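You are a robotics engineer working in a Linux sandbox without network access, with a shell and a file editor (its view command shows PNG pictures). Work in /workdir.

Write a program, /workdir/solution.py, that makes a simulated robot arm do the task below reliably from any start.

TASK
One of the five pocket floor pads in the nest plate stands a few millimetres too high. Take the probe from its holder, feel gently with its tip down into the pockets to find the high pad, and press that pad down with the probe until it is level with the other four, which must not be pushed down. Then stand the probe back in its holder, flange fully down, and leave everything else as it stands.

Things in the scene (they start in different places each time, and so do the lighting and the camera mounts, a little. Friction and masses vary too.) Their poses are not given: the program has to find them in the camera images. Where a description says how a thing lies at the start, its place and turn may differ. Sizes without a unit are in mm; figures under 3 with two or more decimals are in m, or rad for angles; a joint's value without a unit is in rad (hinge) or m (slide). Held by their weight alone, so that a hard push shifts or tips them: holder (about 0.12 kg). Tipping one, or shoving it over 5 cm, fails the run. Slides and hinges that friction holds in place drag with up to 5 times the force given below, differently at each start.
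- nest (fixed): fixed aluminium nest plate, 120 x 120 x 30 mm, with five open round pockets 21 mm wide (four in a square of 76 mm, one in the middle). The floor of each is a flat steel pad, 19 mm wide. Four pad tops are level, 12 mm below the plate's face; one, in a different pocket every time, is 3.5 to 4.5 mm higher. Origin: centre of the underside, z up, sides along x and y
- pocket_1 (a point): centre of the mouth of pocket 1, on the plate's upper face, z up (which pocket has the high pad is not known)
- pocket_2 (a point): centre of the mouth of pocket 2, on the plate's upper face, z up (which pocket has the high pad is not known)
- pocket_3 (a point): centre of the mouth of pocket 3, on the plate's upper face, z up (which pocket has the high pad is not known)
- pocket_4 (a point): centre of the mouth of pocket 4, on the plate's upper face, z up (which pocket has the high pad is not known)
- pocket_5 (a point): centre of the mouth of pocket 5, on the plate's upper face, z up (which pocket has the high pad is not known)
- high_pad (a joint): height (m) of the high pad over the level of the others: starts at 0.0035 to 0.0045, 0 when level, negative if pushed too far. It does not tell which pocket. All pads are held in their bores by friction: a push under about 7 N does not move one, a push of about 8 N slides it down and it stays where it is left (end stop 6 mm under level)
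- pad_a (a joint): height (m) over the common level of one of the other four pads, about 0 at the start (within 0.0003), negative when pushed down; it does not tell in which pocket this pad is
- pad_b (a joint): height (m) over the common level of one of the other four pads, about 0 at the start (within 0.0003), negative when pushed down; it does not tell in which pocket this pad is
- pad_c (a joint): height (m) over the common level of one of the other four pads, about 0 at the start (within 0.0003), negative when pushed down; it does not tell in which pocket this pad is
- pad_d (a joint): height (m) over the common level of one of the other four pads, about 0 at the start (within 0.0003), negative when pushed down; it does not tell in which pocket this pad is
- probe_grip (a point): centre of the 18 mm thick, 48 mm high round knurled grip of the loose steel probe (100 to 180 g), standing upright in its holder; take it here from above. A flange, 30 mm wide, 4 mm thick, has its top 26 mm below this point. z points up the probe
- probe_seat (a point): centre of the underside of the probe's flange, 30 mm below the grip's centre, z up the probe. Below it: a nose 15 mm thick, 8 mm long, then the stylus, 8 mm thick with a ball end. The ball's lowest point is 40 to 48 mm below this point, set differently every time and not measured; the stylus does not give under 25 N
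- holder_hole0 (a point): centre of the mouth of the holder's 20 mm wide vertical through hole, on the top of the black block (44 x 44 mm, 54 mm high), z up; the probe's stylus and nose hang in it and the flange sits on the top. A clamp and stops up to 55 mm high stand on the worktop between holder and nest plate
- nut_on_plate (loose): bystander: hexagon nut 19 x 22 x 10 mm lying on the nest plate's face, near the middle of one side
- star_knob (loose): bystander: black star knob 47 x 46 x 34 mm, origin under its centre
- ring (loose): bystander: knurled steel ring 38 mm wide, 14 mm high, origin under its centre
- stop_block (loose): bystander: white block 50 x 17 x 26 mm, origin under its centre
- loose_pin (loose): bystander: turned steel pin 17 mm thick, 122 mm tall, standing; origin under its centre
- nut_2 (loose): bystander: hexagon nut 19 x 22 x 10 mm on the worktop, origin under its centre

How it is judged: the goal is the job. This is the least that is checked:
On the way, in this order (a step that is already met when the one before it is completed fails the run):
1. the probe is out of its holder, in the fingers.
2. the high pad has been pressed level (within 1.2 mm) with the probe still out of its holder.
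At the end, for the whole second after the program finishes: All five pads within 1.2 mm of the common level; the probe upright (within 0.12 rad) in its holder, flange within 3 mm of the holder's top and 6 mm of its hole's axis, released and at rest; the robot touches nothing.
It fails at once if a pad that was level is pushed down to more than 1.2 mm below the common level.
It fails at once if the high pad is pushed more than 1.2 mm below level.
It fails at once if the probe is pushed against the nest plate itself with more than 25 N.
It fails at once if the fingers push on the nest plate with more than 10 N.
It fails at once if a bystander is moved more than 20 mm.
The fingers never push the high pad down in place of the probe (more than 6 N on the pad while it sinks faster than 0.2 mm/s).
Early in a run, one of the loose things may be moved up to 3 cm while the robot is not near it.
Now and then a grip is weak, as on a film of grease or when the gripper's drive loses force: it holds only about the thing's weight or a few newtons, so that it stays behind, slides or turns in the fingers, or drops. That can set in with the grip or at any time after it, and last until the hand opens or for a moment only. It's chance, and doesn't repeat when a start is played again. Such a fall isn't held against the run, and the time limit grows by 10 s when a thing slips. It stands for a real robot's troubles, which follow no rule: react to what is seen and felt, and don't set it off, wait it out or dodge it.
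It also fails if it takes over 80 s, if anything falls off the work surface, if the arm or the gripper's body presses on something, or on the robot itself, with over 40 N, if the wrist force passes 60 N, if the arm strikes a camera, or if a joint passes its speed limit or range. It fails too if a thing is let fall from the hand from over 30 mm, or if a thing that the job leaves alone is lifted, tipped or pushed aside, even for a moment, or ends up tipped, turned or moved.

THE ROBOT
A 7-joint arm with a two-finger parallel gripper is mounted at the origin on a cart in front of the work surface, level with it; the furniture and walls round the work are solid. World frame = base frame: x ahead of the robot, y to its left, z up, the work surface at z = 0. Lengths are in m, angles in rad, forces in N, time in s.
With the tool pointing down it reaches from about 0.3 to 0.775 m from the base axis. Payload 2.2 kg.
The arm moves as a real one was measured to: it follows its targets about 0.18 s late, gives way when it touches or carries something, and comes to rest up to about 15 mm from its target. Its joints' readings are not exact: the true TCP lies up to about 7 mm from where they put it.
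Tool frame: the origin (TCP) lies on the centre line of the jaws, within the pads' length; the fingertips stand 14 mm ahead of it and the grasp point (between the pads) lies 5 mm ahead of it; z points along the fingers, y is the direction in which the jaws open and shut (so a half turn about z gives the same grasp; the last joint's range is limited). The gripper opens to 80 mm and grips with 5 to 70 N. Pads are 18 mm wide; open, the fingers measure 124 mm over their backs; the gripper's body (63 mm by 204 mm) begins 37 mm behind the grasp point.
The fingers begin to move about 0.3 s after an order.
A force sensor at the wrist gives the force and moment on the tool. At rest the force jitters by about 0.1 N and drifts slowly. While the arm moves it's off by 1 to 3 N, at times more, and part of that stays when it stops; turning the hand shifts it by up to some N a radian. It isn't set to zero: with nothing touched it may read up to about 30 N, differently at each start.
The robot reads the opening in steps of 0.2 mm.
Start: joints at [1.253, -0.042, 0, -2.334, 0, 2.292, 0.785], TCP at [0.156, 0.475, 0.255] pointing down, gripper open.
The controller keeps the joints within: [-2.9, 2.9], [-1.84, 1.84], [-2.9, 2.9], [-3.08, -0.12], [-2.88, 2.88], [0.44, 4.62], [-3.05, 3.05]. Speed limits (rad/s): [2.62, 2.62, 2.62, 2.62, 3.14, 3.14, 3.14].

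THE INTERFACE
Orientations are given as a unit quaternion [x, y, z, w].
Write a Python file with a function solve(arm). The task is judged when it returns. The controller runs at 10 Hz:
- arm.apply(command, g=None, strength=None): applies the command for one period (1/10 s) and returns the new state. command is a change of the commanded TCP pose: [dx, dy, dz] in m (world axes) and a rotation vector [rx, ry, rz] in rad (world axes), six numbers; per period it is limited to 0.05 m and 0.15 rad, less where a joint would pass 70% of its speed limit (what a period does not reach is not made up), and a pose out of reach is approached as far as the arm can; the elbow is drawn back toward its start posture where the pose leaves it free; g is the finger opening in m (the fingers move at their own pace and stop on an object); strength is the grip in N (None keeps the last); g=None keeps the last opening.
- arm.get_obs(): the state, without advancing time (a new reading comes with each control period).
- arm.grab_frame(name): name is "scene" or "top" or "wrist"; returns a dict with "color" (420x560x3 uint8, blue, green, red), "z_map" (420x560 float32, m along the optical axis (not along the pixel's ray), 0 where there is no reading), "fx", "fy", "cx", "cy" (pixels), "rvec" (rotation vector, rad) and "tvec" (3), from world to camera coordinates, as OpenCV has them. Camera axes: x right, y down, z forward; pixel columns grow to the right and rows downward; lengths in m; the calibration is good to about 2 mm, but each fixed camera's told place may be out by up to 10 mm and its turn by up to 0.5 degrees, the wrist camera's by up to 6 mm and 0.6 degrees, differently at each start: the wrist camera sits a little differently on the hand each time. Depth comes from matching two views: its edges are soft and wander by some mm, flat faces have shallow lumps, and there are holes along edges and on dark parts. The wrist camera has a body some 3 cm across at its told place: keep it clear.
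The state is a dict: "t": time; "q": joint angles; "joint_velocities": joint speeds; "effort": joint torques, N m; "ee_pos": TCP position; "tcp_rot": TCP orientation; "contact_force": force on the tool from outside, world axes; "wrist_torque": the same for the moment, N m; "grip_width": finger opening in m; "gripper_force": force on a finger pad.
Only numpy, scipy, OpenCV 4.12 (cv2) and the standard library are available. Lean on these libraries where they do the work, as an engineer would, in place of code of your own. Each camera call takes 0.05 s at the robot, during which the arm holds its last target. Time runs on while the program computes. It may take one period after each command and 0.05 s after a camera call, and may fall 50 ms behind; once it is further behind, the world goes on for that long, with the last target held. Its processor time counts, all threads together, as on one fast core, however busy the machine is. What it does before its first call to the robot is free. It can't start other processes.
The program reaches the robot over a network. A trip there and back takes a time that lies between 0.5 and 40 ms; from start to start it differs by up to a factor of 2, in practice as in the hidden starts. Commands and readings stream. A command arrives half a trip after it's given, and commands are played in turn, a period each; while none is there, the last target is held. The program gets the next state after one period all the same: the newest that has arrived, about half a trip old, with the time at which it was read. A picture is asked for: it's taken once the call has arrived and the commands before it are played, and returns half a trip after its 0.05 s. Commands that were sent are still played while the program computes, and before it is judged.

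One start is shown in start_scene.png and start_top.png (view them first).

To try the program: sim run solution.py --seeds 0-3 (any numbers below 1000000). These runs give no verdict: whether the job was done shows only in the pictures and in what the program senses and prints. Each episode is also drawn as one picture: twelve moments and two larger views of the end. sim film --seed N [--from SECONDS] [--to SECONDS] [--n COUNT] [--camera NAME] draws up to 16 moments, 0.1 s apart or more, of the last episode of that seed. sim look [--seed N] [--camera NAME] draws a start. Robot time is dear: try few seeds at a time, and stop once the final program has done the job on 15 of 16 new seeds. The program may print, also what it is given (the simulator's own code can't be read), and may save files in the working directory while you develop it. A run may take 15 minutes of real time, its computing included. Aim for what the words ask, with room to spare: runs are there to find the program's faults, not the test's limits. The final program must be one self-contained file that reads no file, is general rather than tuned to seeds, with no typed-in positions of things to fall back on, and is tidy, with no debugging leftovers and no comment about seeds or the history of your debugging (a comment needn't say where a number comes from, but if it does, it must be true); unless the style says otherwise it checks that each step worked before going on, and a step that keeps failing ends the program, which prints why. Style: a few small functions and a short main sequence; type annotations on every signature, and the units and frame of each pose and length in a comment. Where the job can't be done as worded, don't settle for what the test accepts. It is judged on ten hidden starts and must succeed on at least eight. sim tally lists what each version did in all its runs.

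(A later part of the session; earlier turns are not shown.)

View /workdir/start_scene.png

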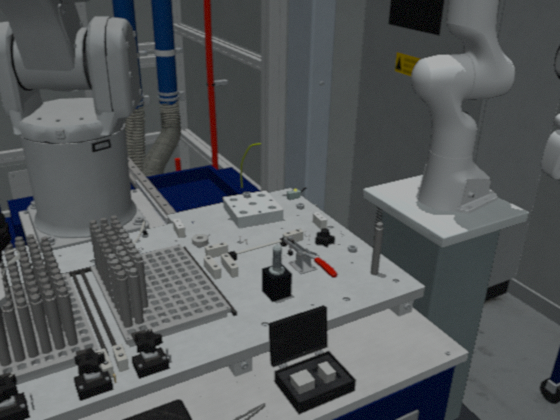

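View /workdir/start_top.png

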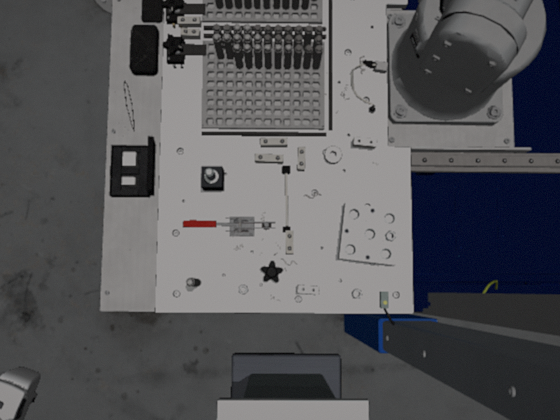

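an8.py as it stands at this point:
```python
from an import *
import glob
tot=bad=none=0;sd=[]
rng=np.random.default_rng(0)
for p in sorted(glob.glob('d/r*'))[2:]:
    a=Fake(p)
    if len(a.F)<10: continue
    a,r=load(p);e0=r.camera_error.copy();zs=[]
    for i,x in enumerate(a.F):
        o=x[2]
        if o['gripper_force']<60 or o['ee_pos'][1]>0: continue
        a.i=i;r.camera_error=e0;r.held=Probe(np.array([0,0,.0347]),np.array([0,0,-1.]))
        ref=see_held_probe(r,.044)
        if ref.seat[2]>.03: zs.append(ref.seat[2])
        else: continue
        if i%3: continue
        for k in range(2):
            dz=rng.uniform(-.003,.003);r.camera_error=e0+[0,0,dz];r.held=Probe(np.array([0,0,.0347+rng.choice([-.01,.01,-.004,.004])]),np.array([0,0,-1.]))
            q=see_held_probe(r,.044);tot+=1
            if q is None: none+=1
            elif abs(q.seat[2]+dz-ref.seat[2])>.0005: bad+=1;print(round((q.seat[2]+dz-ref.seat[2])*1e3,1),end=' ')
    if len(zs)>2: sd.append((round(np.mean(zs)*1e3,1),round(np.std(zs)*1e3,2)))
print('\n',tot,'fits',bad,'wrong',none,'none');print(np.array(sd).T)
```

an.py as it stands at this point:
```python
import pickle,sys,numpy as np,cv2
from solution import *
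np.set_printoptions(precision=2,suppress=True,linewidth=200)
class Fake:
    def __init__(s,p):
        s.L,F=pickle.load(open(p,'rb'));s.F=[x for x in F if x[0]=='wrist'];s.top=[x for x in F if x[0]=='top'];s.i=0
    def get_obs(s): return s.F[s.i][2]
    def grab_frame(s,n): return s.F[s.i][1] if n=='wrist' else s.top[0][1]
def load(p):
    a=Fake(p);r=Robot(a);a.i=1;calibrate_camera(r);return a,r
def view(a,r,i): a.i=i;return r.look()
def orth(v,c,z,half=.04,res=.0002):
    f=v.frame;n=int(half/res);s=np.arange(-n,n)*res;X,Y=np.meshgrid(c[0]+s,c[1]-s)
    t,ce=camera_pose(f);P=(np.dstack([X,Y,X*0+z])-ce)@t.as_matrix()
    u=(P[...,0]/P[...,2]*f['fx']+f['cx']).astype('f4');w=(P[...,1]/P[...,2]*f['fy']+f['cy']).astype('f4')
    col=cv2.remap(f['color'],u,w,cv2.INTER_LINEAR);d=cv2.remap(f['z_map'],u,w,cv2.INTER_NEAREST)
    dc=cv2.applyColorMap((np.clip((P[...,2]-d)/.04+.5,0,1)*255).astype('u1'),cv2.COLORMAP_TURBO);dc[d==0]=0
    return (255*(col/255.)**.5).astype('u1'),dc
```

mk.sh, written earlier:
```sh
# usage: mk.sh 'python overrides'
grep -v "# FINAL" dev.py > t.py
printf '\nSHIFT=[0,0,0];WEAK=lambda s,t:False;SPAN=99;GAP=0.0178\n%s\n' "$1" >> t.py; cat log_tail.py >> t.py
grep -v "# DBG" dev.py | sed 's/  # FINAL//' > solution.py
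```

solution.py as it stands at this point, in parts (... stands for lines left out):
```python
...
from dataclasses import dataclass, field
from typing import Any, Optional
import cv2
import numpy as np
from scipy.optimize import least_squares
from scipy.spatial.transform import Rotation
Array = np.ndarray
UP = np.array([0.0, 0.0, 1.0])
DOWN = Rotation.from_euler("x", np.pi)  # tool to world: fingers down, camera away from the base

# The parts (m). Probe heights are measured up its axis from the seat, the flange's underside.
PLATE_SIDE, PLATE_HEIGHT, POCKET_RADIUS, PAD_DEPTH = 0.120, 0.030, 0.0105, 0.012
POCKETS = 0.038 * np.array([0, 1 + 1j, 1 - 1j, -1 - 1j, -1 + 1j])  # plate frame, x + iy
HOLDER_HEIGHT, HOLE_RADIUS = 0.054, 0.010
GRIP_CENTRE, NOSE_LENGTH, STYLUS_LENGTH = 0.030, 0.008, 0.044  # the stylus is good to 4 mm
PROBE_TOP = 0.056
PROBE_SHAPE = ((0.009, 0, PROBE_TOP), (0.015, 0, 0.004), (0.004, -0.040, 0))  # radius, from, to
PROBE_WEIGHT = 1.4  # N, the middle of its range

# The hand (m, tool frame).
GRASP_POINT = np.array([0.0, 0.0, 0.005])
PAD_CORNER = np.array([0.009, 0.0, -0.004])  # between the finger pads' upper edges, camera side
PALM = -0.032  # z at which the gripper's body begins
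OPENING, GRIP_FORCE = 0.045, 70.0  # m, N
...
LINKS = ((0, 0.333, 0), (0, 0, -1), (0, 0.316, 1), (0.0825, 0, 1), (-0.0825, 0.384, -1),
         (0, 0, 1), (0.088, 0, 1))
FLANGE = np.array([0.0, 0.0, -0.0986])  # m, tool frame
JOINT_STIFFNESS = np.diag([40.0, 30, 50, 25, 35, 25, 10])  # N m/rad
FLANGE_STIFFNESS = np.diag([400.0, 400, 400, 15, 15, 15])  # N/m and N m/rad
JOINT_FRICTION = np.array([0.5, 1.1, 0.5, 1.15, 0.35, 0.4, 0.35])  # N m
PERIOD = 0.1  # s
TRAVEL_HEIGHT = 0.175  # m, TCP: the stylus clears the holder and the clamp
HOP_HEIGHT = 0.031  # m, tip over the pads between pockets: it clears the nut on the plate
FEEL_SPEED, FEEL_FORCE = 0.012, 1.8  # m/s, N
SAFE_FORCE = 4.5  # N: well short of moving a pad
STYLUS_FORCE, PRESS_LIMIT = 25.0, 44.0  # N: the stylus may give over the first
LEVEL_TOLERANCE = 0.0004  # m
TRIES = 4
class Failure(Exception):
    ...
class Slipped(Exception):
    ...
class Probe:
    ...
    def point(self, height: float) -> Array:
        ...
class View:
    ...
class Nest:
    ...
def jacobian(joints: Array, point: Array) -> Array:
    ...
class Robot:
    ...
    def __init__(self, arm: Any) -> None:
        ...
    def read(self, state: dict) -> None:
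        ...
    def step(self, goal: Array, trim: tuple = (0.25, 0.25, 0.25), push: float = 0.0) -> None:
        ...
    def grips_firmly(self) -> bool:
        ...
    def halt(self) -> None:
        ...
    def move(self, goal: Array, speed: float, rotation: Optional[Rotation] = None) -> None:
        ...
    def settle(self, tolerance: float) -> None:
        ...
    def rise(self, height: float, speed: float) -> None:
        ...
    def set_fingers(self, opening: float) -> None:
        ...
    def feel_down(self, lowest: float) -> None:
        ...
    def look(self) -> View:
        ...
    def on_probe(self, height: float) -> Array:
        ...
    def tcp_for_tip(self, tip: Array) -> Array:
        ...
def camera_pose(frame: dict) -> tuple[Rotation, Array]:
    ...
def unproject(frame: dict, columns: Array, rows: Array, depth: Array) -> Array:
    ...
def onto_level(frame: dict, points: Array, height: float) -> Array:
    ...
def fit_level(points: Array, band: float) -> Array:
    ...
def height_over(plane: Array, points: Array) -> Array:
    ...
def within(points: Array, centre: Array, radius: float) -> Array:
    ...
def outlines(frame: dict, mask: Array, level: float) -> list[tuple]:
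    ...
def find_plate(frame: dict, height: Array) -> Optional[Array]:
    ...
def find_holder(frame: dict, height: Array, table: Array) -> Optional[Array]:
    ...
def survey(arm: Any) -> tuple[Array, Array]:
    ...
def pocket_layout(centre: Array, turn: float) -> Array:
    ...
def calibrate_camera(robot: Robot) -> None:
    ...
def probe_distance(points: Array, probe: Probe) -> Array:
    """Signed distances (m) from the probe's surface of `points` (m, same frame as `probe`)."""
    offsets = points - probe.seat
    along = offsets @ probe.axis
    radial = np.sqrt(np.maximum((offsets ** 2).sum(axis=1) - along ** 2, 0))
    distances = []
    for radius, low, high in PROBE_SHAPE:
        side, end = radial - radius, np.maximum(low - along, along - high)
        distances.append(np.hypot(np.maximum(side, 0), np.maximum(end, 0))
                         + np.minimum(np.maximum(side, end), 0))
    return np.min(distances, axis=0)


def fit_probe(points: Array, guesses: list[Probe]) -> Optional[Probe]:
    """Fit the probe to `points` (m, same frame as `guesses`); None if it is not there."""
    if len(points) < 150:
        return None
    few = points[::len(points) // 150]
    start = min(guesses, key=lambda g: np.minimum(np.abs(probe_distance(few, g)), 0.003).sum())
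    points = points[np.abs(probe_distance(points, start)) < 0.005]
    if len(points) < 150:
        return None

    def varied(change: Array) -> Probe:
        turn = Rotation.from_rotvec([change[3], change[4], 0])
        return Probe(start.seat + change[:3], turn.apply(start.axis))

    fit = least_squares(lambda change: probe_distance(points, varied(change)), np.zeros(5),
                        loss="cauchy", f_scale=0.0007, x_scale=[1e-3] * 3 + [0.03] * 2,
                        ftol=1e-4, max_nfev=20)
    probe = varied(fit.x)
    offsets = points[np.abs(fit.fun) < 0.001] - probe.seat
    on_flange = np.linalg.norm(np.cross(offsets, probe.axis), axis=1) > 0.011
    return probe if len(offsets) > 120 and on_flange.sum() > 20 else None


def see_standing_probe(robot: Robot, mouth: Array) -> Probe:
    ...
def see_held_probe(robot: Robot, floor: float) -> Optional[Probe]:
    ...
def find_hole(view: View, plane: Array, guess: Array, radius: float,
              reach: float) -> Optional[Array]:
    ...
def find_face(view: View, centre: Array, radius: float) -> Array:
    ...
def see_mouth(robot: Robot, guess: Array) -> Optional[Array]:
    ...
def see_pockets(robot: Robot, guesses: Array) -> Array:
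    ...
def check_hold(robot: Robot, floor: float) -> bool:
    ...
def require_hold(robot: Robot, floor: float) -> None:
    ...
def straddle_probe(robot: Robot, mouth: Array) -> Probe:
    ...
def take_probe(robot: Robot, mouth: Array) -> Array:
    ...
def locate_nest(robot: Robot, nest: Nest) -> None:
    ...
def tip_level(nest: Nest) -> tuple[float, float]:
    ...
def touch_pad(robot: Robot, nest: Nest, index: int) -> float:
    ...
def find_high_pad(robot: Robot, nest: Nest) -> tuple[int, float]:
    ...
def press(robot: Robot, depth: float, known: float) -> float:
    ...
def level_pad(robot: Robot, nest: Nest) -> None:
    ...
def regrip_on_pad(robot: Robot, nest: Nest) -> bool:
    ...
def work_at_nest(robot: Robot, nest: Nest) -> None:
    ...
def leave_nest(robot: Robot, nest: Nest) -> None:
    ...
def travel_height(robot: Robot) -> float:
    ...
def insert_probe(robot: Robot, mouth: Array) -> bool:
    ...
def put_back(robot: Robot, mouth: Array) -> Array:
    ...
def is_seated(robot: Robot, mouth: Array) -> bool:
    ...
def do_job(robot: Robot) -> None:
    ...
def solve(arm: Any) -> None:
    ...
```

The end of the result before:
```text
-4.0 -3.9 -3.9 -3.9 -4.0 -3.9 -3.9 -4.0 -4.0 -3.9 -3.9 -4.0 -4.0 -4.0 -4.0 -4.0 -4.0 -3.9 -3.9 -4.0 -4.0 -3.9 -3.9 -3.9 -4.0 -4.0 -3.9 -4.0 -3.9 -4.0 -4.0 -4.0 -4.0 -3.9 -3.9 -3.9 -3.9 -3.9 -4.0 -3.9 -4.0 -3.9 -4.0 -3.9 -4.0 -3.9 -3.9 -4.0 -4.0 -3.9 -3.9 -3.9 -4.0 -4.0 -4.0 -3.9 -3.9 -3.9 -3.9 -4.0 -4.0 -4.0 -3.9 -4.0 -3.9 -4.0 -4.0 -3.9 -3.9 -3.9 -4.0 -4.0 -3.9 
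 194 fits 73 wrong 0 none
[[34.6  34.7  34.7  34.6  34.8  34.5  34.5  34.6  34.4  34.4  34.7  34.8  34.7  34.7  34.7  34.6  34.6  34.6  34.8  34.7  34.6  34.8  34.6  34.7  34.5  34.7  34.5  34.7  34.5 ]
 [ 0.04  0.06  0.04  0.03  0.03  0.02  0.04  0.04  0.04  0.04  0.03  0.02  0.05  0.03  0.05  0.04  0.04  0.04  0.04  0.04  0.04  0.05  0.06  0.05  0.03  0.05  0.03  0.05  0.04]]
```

```bash
cd /workdir; python3 - <<'E'
s=open('/workdir/dev.py').read()
def rep(a,b):
    global s
    assert a in s,a
    s=s.replace(a,b)
rep("""PROBE_SHAPE = ((0.009, 0, PROBE_TOP), (0.015, 0, 0.004), (0.004, -0.040, 0))  # radius, from, to
""","""# Faces that show from above, each as (least radius, greatest radius, least and greatest height).
PROBE_FACES = ((0, 0.009, PROBE_TOP, PROBE_TOP), (0.009, 0.009, 0.004, PROBE_TOP),  # grip
               (0.009, 0.015, 0.004, 0.004), (0.015, 0.015, 0, 0.004),  # flange
               (0.004, 0.004, -0.040, -0.008))  # stylus
""")
a=s.index("    distances = []\n");b=s.index("def fit_probe")
s=s[:a]+'''    return np.min([np.hypot(radial - np.clip(radial, inner, outer), along - np.clip(along, low, high))
                   for inner, outer, low, high in PROBE_FACES], axis=0)


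'''.replace("return np.min([np.hypot(radial - np.clip(radial, inner, outer), along - np.clip(along, low, high))","return np.min([np.hypot(radial - radial.clip(inner, outer), along - along.clip(low, high))")+s[b:]
rep("Signed distances (m) from the probe's surface of","Distances (m) from the probe's visible faces of")
rep("np.minimum(np.abs(probe_distance(few, g)), 0.003)","np.minimum(probe_distance(few, g), 0.003)")
rep("points[np.abs(probe_distance(points, start)) < 0.005]","points[probe_distance(points, start) < 0.005]")
rep("points[np.abs(fit.fun) < 0.001]","points[fit.fun < 0.001]")
open('/workdir/dev.py','w').write(s)
E
bash mk.sh ""; python3 an8.py
cat > an9.py <<'E'
from an import *
import glob,time
rng=np.random.default_rng(1)
for p in sorted(glob.glob('d/r*'))[2:]:
    a=Fake(p)
    if len(a.F)<10: continue
    a,r=load(p);m,_=survey(a);a.i=3;ref=see_standing_probe(r,np.r_[a.F[3][2]['ee_pos'][:2],.054]);out=[]
    for i in (2,3):
        a.i=i;E=[]
        for k in range(8):
            try:E.append(see_standing_probe(r,ref.seat+rng.uniform(-1,1,3)*([.02,.02,.009] if i==2 else [.004,.004,.006])).seat-ref.seat)
            except Failure:E.append([np.nan]*3)
        out.append(np.abs(E).max(0)*1e3)
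    a.i=4;r.held=Probe(np.array([0,0,.035]),np.array([0,0,-1.]));t=time.process_time();h=see_held_probe(r,ref.seat[2]+.002);t=time.process_time()-t
    print(ref.seat*1e3,ref.axis[:2],*out,h and h.seat*1e3,round(t,3))
a,r=load('d/r20170623.pkl')
for i,x in enumerate(a.F):
    if x[2]['t']>35 and x[2]['t']<46:
        a.i=i;r.held=Probe(np.array([0,0,.035]),np.array([0,0,-1.]));print(see_held_probe(r,.044).seat*1e3)
E
python3 an9.py
```

```text

 194 fits 0 wrong 0 none
[[34.6  34.7  34.7  34.6  34.8  34.5  34.5  34.6  34.4  34.4  34.7  34.8  34.7  34.7  34.7  34.6  34.6  34.6  34.8  34.7  34.6  34.8  34.6  34.7  34.5  34.7  34.5  34.7  34.5 ]
 [ 0.04  0.06  0.04  0.03  0.03  0.02  0.04  0.04  0.04  0.04  0.03  0.02  0.05  0.03  0.05  0.04  0.04  0.04  0.04  0.04  0.04  0.05  0.06  0.05  0.03  0.05  0.03  0.05  0.04]]
[607.26 137.68  54.38] [-0.02  0.  ] [2.19 0.21 0.29] [0. 0. 0.] [ 0.16  0.33 34.6 ] 0.033
[657.41 200.89  54.35] [-0.02  0.01] [2.54 1.86 0.31] [0.   0.01 0.  ] [ 0.24  0.7  34.78] 0.031
[632.57 172.88  54.46] [-0.02  0.01] [1.75 0.47 0.08] [0.   0.01 0.  ] [ 0.13  0.61 34.67] 0.039
[585.68 230.88  53.97] [-0.02  0.  ] [2.1  0.22 0.17] [0.   0.02 0.  ] [ 0.49  0.6  34.59] 0.03
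[656.36 168.92  54.33] [-0.01  0.01] [1.97 0.77 0.06] [0.   0.01 0.  ] [ 0.27  0.6  34.83] 0.034
[611.26 160.35  54.1 ] [-0.02  0.01] [2.33 1.24 0.26] [0.01 0.03 0.  ] [ 0.69  0.59 34.51] 0.033
[600.85 223.33  54.16] [-0.03 -0.  ] [2.08 0.8  0.19] [0.   0.01 0.  ] [ 0.82  0.6  34.56] 0.037
[609.87 181.45  54.06] [-0.02  0.01] [2.28 1.79 0.53] [0.01 0.02 0.  ] [ 0.23  0.59 34.61] 0.037
[655.48 132.93  54.16] [-0.01  0.02] [1.56 1.05 0.11] [0.   0.01 0.  ] [-0.04  0.98 43.54] 0.038
[627.81 184.92  54.45] [-0.03  0.01] [3.11 1.27 0.4 ] [0.   0.01 0.  ] [ 0.22  0.81 42.98] 0.038
[649.18 142.85  54.16] [-0.02  0.  ] [2.   1.03 0.17] [0.   0.01 0.  ] [ 0.37  0.47 34.81] 0.034
[653.42 177.18  54.12] [-0.03  0.02] [2.88 1.48 0.09] [0. 0. 0.] [ 0.54  0.88 34.8 ] 0.035
[633.33 133.71  54.04] [-0.02  0.02] [2.05 1.29 0.23] [0.   0.01 0.  ] [ 0.35  0.95 34.71] 0.03
[657.28 205.12  54.23] [-0.02  0.  ] [2.94 0.55 0.48] [0.   0.02 0.  ] [ 0.91  0.52 43.28] 0.036
[615.98 218.77  54.48] [-0.02  0.01] [2.02 1.27 0.09] [0. 0. 0.] [ 0.3   0.6  34.72] 0.031
[613.17 182.55  54.1 ] [-0.02  0.01] [2.5  0.87 0.37] [0.   0.01 0.  ] [ 0.22  0.76 34.62] 0.03
[612.62 190.47  54.52] [-0.02  0.  ] [2.26 1.77 0.19] [0.01 0.03 0.  ] [ 0.56  0.57 34.73] 0.033
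[650.64 156.59  53.95] [-0.02  0.01] [2.87 1.2  0.18] [0.   0.01 0.  ] [ 0.66  0.42 34.69] 0.034
[609.12 180.69  54.28] [-0.01  0.  ] [1.78 0.55 0.25] [0. 0. 0.] [ 0.03  0.55 34.84] 0.035
[594.67 171.26  54.17] [-0.02  0.01] [2.33 1.35 0.09] [0.   0.01 0.  ] [ 0.35  0.81 34.65] 0.029
[594.71 161.22  54.19] [-0.02  0.  ] [2.45 1.16 0.05] [0.   0.01 0.  ] [ 0.4   0.61 34.66] 0.033
[607.85 150.55  54.09] [-0.01  0.01] [1.77 1.89 0.13] [0. 0. 0.] [-0.15  0.06 34.73] 0.038
[585.5  206.52  54.35] [-0.01  0.01] [1.55 1.52 0.31] [0. 0. 0.] [ 0.54  0.84 34.59] 0.037
[641.   179.38  54.11] [-0.02  0.01] [2.84 0.24 0.6 ] [0.01 0.01 0.  ] [ 0.41  0.31 34.84] 0.039
[633.41 233.06  54.27] [-0.03 -0.  ] [2.78 0.44 0.8 ] [0.01 0.01 0.  ] [ 1.13  0.28 34.61] 0.039
[641.   179.38  54.11] [-0.02  0.01] [2.87 0.2  0.6 ] [0.01 0.01 0.  ] [ 0.41  0.31 34.84] 0.033
[633.41 233.06  54.27] [-0.03 -0.  ] [2.77 0.41 0.8 ] [0.   0.01 0.  ] [ 1.13  0.28 34.61] 0.036
[641.   179.38  54.11] [-0.02  0.01] [2.83 0.21 0.6 ] [0.01 0.01 0.  ] [ 0.41  0.31 34.84] 0.034
[633.45 233.08  54.19] [-0.03  0.  ] [2.78 0.37 0.83] [0.01 0.01 0.01] [ 0.94  0.29 34.53] 0.032
[-0.28  0.27 23.69]
[-0.73 -0.08 23.68]
[-0.8  -0.13 23.6 ]
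[-0.87  0.02 23.6 ]
```

```bash
cd /workdir; grep -nE "DBG|FINAL|SHOW|seed" solution.py; awk 'length>100' solution.py; sim run solution.py --seeds 400-415 | grep -v "printed" | tee final.txt; sim tally | tail -n 8
```

```text
seed 400: ran (46.02 s)
  peaks (forces smoothed over 0.04 s; joint_speed as a share of its limit): {'wrist_N': 10.75, 'joint_speed': 0.29}
    Pad 5 stands +4.00 mm over the others.
    Pad 5 stands +0.07 mm over the others.
    Done: the pads are level and the probe is back in its holder.
seed 401: ran (44.92 s)
  peaks (forces smoothed over 0.04 s; joint_speed as a share of its limit): {'wrist_N': 10.64, 'joint_speed': 0.24}
    Pad 5 stands +3.48 mm over the others.
    Pad 5 stands +0.01 mm over the others.
    Done: the pads are level and the probe is back in its holder.
seed 402: ran (48.78 s)
  peaks (forces smoothed over 0.04 s; joint_speed as a share of its limit): {'wrist_N': 10.75, 'joint_speed': 0.25}
    Pad 4 stands +3.68 mm over the others.
    Pad 4 stands +0.20 mm over the others.
    Done: the pads are level and the probe is back in its holder.
seed 403: ran (48.68 s)
  peaks (forces smoothed over 0.04 s; joint_speed as a share of its limit): {'wrist_N': 10.66, 'joint_speed': 0.28}
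    Pad 4 stands +4.08 mm over the others.
    Pad 4 stands +0.02 mm over the others.
    Done: the pads are level and the probe is back in its holder.
seed 404: ran (48.98 s)
  peaks (forces smoothed over 0.04 s; joint_speed as a share of its limit): {'wrist_N': 10.26, 'joint_speed': 0.25}
    Pad 1 stands +4.13 mm over the others.
    Pad 1 stands -0.06 mm over the others.
    Done: the pads are level and the probe is back in its holder.
seed 405: ran (64.63 s)
  peaks (forces smoothed over 0.04 s; joint_speed as a share of its limit): {'wrist_N': 10.72, 'joint_speed': 0.23}
    The grip did not hold; gripping again.
    The grip did not hold; gripping again.
    The probe is slipping; gripping it afresh.
    Pad 4 stands +4.41 mm over the others.
    Pad 4 stands +0.10 mm over the others.
    Done: the pads are level and the probe is back in its holder.
seed 406: ran (46.02 s)
  peaks (forces smoothed over 0.04 s; joint_speed as a share of its limit): {'wrist_N': 10.54, 'joint_speed': 0.29}
    Pad 5 stands +4.40 mm over the others.
    Pad 5 stands -0.07 mm over the others.
    Done: the pads are level and the probe is back in its holder.
seed 407: ran (51.13 s)
  peaks (forces smoothed over 0.04 s; joint_speed as a share of its limit): {'wrist_N': 10.72, 'joint_speed': 0.27}
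    Pad 3 stands +3.77 mm over the others.
    Pad 3 stands +0.40 mm over the others.
    Pad 3 stands +0.39 mm over the others.
    Done: the pads are level and the probe is back in its holder.
seed 408: ran (48.58 s)
  peaks (forces smoothed over 0.04 s; joint_speed as a share of its limit): {'wrist_N': 10.56, 'joint_speed': 0.25}
    Pad 2 stands +3.54 mm over the others.
    Pad 2 stands -0.16 mm over the others.
    Done: the pads are level and the probe is back in its holder.
seed 409: ran (47.98 s)
  peaks (forces smoothed over 0.04 s; joint_speed as a share of its limit): {'wrist_N': 8.6, 'joint_speed': 0.21}
    Pad 2 stands +3.98 mm over the others.
    Pad 2 stands -0.20 mm over the others.
    Done: the pads are level and the probe is back in its holder.
seed 410: ran (61.54 s)
  peaks (forces smoothed over 0.04 s; joint_speed as a share of its limit): {'wrist_N': 10.53, 'joint_speed': 0.23}
    The probe is slipping; gripping it afresh.
    Pad 3 stands +3.96 mm over the others.
    Pad 3 stands -0.16 mm over the others.
    Done: the pads are level and the probe is back in its holder.
seed 411: ran (48.08 s)
  peaks (forces smoothed over 0.04 s; joint_speed as a share of its limit): {'wrist_N': 10.23, 'joint_speed': 0.27}
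    Pad 2 stands +3.83 mm over the others.
    Pad 2 stands +0.22 mm over the others.
    Done: the pads are level and the probe is back in its holder.
seed 412: ran (45.23 s)
  peaks (forces smoothed over 0.04 s; joint_speed as a share of its limit): {'wrist_N': 10.69, 'joint_speed': 0.22}
    Pad 5 stands +3.62 mm over the others.
    Pad 5 stands +0.03 mm over the others.
    Done: the pads are level and the probe is back in its holder.
seed 413: ran (48.28 s)
  peaks (forces smoothed over 0.04 s; joint_speed as a share of its limit): {'wrist_N': 10.62, 'joint_speed': 0.29}
    Pad 2 stands +4.23 mm over the others.
    Pad 2 stands -0.03 mm over the others.
    Done: the pads are level and the probe is back in its holder.
seed 414: ran (47.68 s)
  peaks (forces smoothed over 0.04 s; joint_speed as a share of its limit): {'wrist_N': 10.45, 'joint_speed': 0.25}
    Pad 4 stands +3.81 mm over the others.
    Pad 4 stands -0.03 mm over the others.
    Done: the pads are level and the probe is back in its holder.
seed 415: ran (48.08 s)
  peaks (forces smoothed over 0.04 s; joint_speed as a share of its limit): {'wrist_N': 10.31, 'joint_speed': 0.24}
    Pad 1 stands +4.34 mm over the others.
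    Pad 1 stands -0.14 mm over the others.
    Done: the pads are level and the probe is back in its holder.
seed 400 drawn, picture: /workdir/pics/film_121_400.png
seed 401 drawn, picture: /workdir/pics/film_121_401.png
seed 402 drawn, picture: /workdir/pics/film_121_402.png
seed 403 drawn, picture: /workdir/pics/film_121_403.png
seed 404 drawn, picture: /workdir/pics/film_121_404.png
seed 405 drawn, picture: /workdir/pics/film_121_405.png
seed 406 drawn, picture: /workdir/pics/film_121_406.png
seed 407 drawn, picture: /workdir/pics/film_121_407.png
seed 408 drawn, picture: /workdir/pics/film_121_408.png
seed 409 drawn, picture: /workdir/pics/film_121_409.png
seed 410 drawn, picture: /workdir/pics/film_121_410.png
seed 411 drawn, picture: /workdir/pics/film_121_411.png
seed 412 drawn, picture: /workdir/pics/film_121_412.png
seed 413 drawn, picture: /workdir/pics/film_121_413.png
seed 414 drawn, picture: /workdir/pics/film_121_414.png
seed 415 drawn, picture: /workdir/pics/film_121_415.png
16 run
version 12, t.py: 1 runs, on seeds 25; peak wrist force 6 N, highest fall 3 mm, largest shift of a thing to be left alone 0 mm
version 13, t.py: 1 runs, on seeds 24; peak wrist force 10 N, highest fall 0 mm, largest shift of a thing to be left alone 0 mm
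version 14, t.py: 1 runs, on seeds 25; peak wrist force 11 N, highest fall 0 mm, largest shift of a thing to be left alone 0 mm
version 15, solution.py: 8 runs, on seeds 100-107; peak wrist force 41 N, highest fall 0 mm, largest shift of a thing to be left alone 0 mm
version 16, cap2.py: 1 runs, on seeds 106; peak wrist force 0 N, highest fall 0 mm, largest shift of a thing to be left alone 0 mm
version 17, cap3.py: 40 runs, on seeds 200-239; peak wrist force 0 N, highest fall 0 mm, largest shift of a thing to be left alone 0 mm
version 18, solution.py: 16 runs, on seeds 300-315; peak wrist force 11 N, highest fall 0 mm, largest shift of a thing to be left alone 0 mm
version 19, solution.py as it stands: 16 runs, on seeds 400-415; peak wrist force 11 N, highest fall 40 mm, largest shift of a thing to be left alone 0 mm
```

```bash
cd /workdir; sim tally | cut -c1-220; sim film --seed 405 --from 5 --to 27.5 --n 16 --camera wrist; sim film --seed 410 --from 7 --to 22 --n 16 --camera wrist
```

View /workdir/pics/film_121_405.png

```text
versions 1-7: 33 runs
version 8, t.py: 1 runs, on seeds 23; peak wrist force 11 N, highest fall 0 mm, largest shift of a thing to be left alone 0 mm
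version 9, t.py: 1 runs, on seeds 24; peak wrist force 3 N, highest fall 15 mm, largest shift of a thing to be left alone 0 mm
version 10, t.py: 1 runs, on seeds 25; peak wrist force 6 N, highest fall 9 mm, largest shift of a thing to be left alone 27 mm
version 11, t.py: 1 runs, on seeds 24; peak wrist force 6 N, highest fall 6 mm, largest shift of a thing to be left alone 0 mm
version 12, t.py: 1 runs, on seeds 25; peak wrist force 6 N, highest fall 3 mm, largest shift of a thing to be left alone 0 mm
version 13, t.py: 1 runs, on seeds 24; peak wrist force 10 N, highest fall 0 mm, largest shift of a thing to be left alone 0 mm
version 14, t.py: 1 runs, on seeds 25; peak wrist force 11 N, highest fall 0 mm, largest shift of a thing to be left alone 0 mm
version 15, solution.py: 8 runs, on seeds 100-107; peak wrist force 41 N, highest fall 0 mm, largest shift of a thing to be left alone 0 mm
version 16, cap2.py: 1 runs, on seeds 106; peak wrist force 0 N, highest fall 0 mm, largest shift of a thing to be left alone 0 mm
version 17, cap3.py: 40 runs, on seeds 200-239; peak wrist force 0 N, highest fall 0 mm, largest shift of a thing to be left alone 0 mm
version 18, solution.py: 16 runs, on seeds 300-315; peak wrist force 11 N, highest fall 0 mm, largest shift of a thing to be left alone 0 mm
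version 19, solution.py as it stands: 16 runs, on seeds 400-415; peak wrist force 11 N, highest fall 40 mm, largest shift of a thing to be left alone 0 mm
picture: /workdir/pics/part_1_405.png
picture: /workdir/pics/part_2_410.png
```

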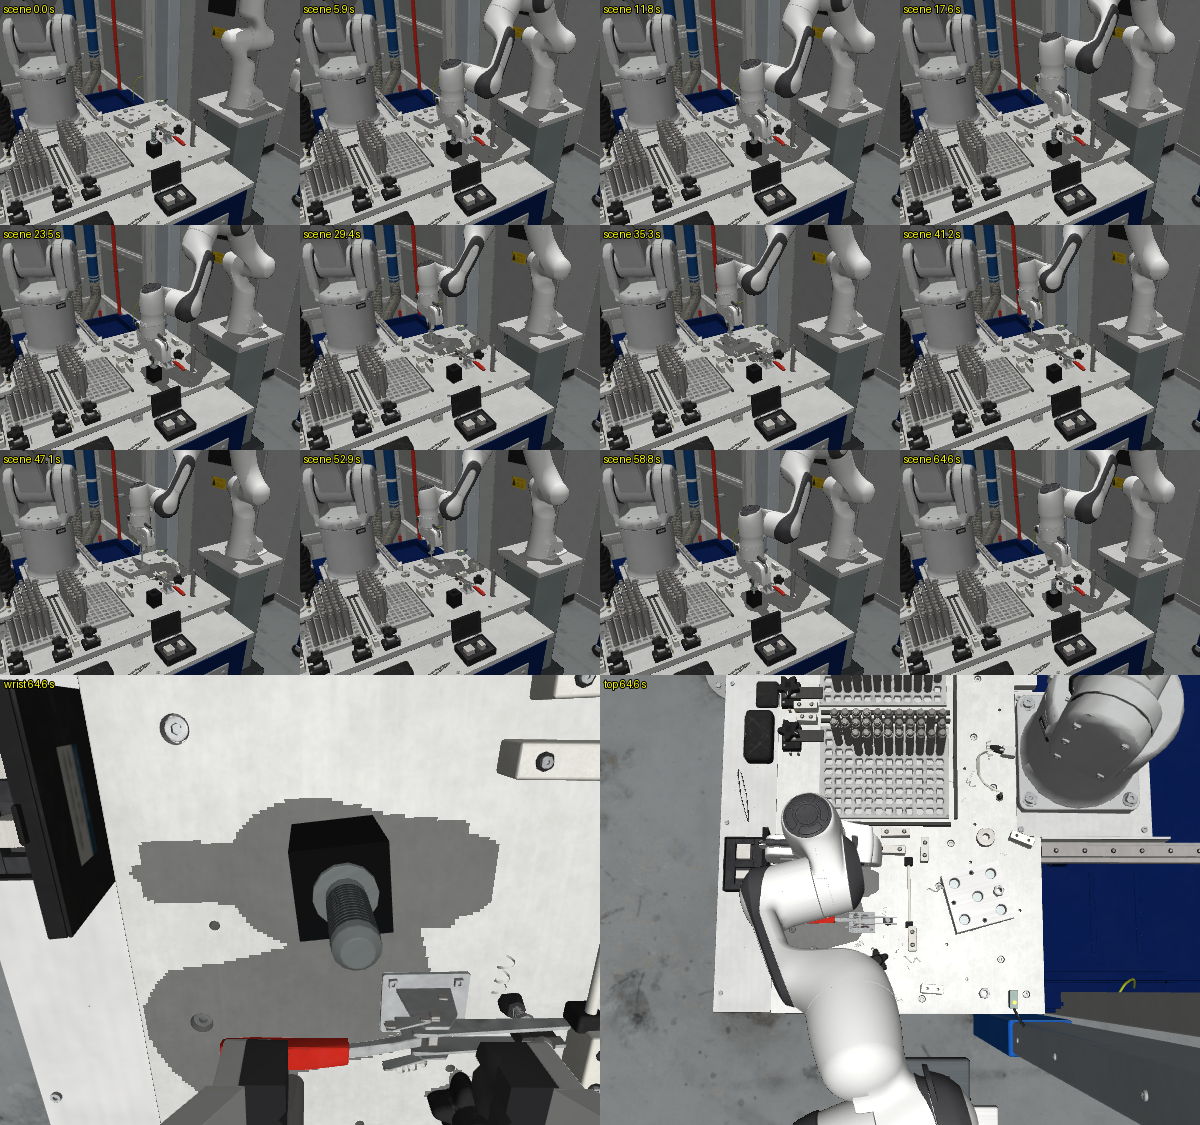

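View /workdir/pics/part_1_405.png

View /workdir/pics/part_2_410.png

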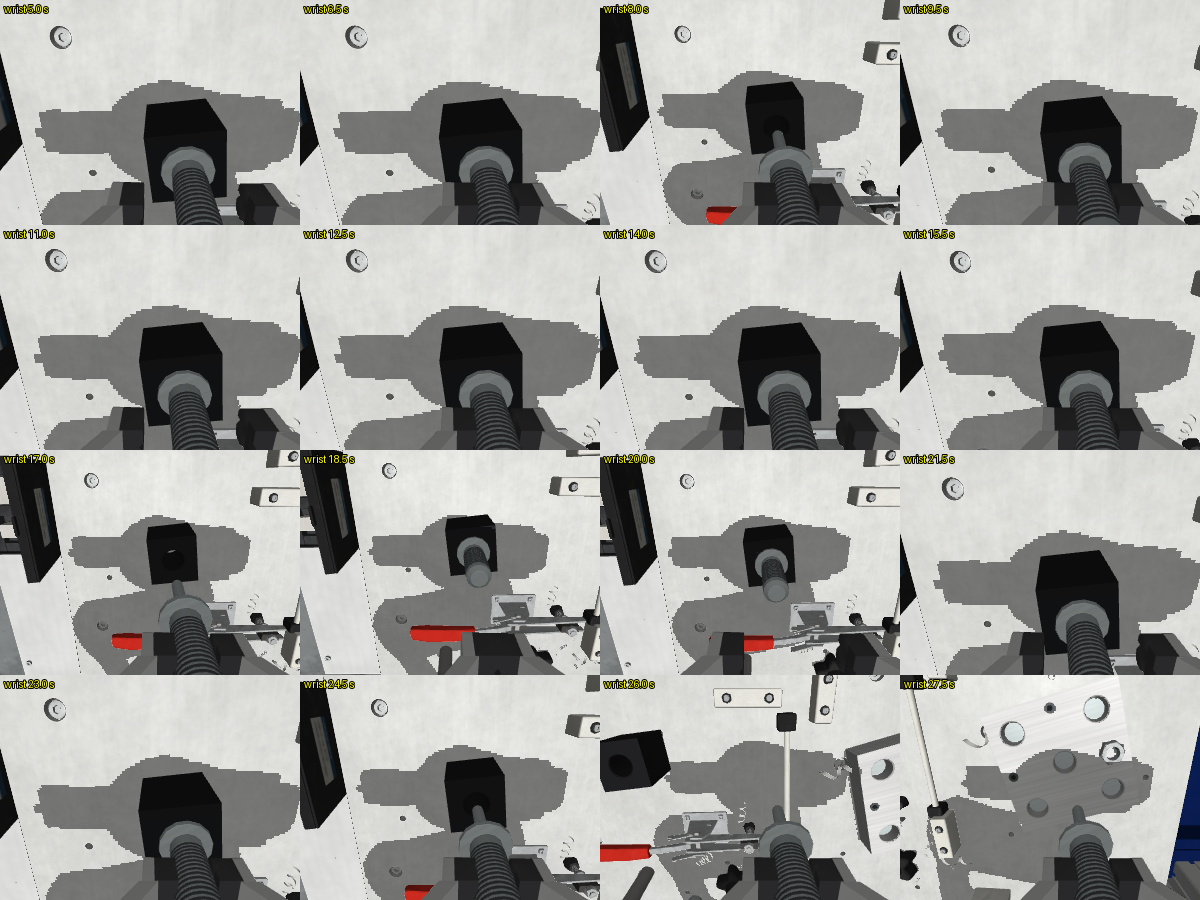

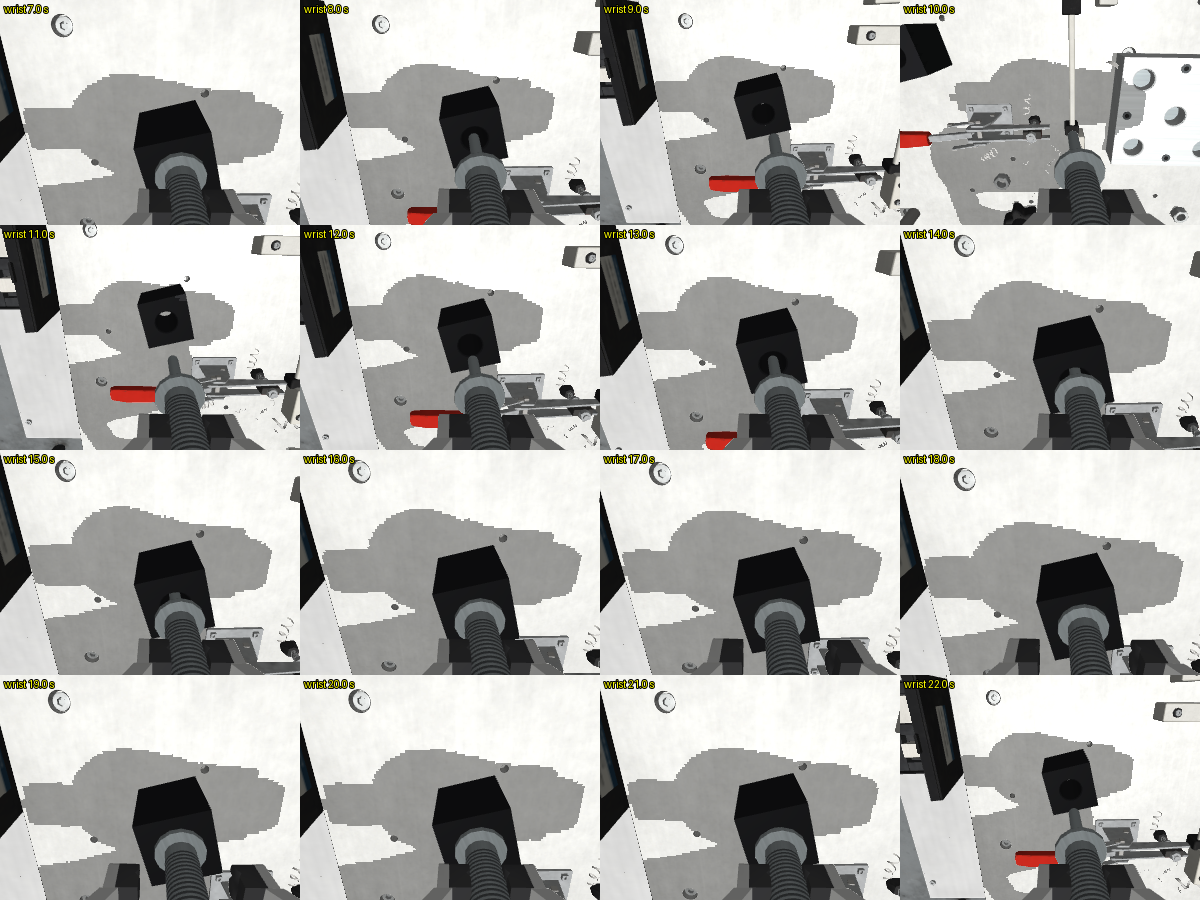

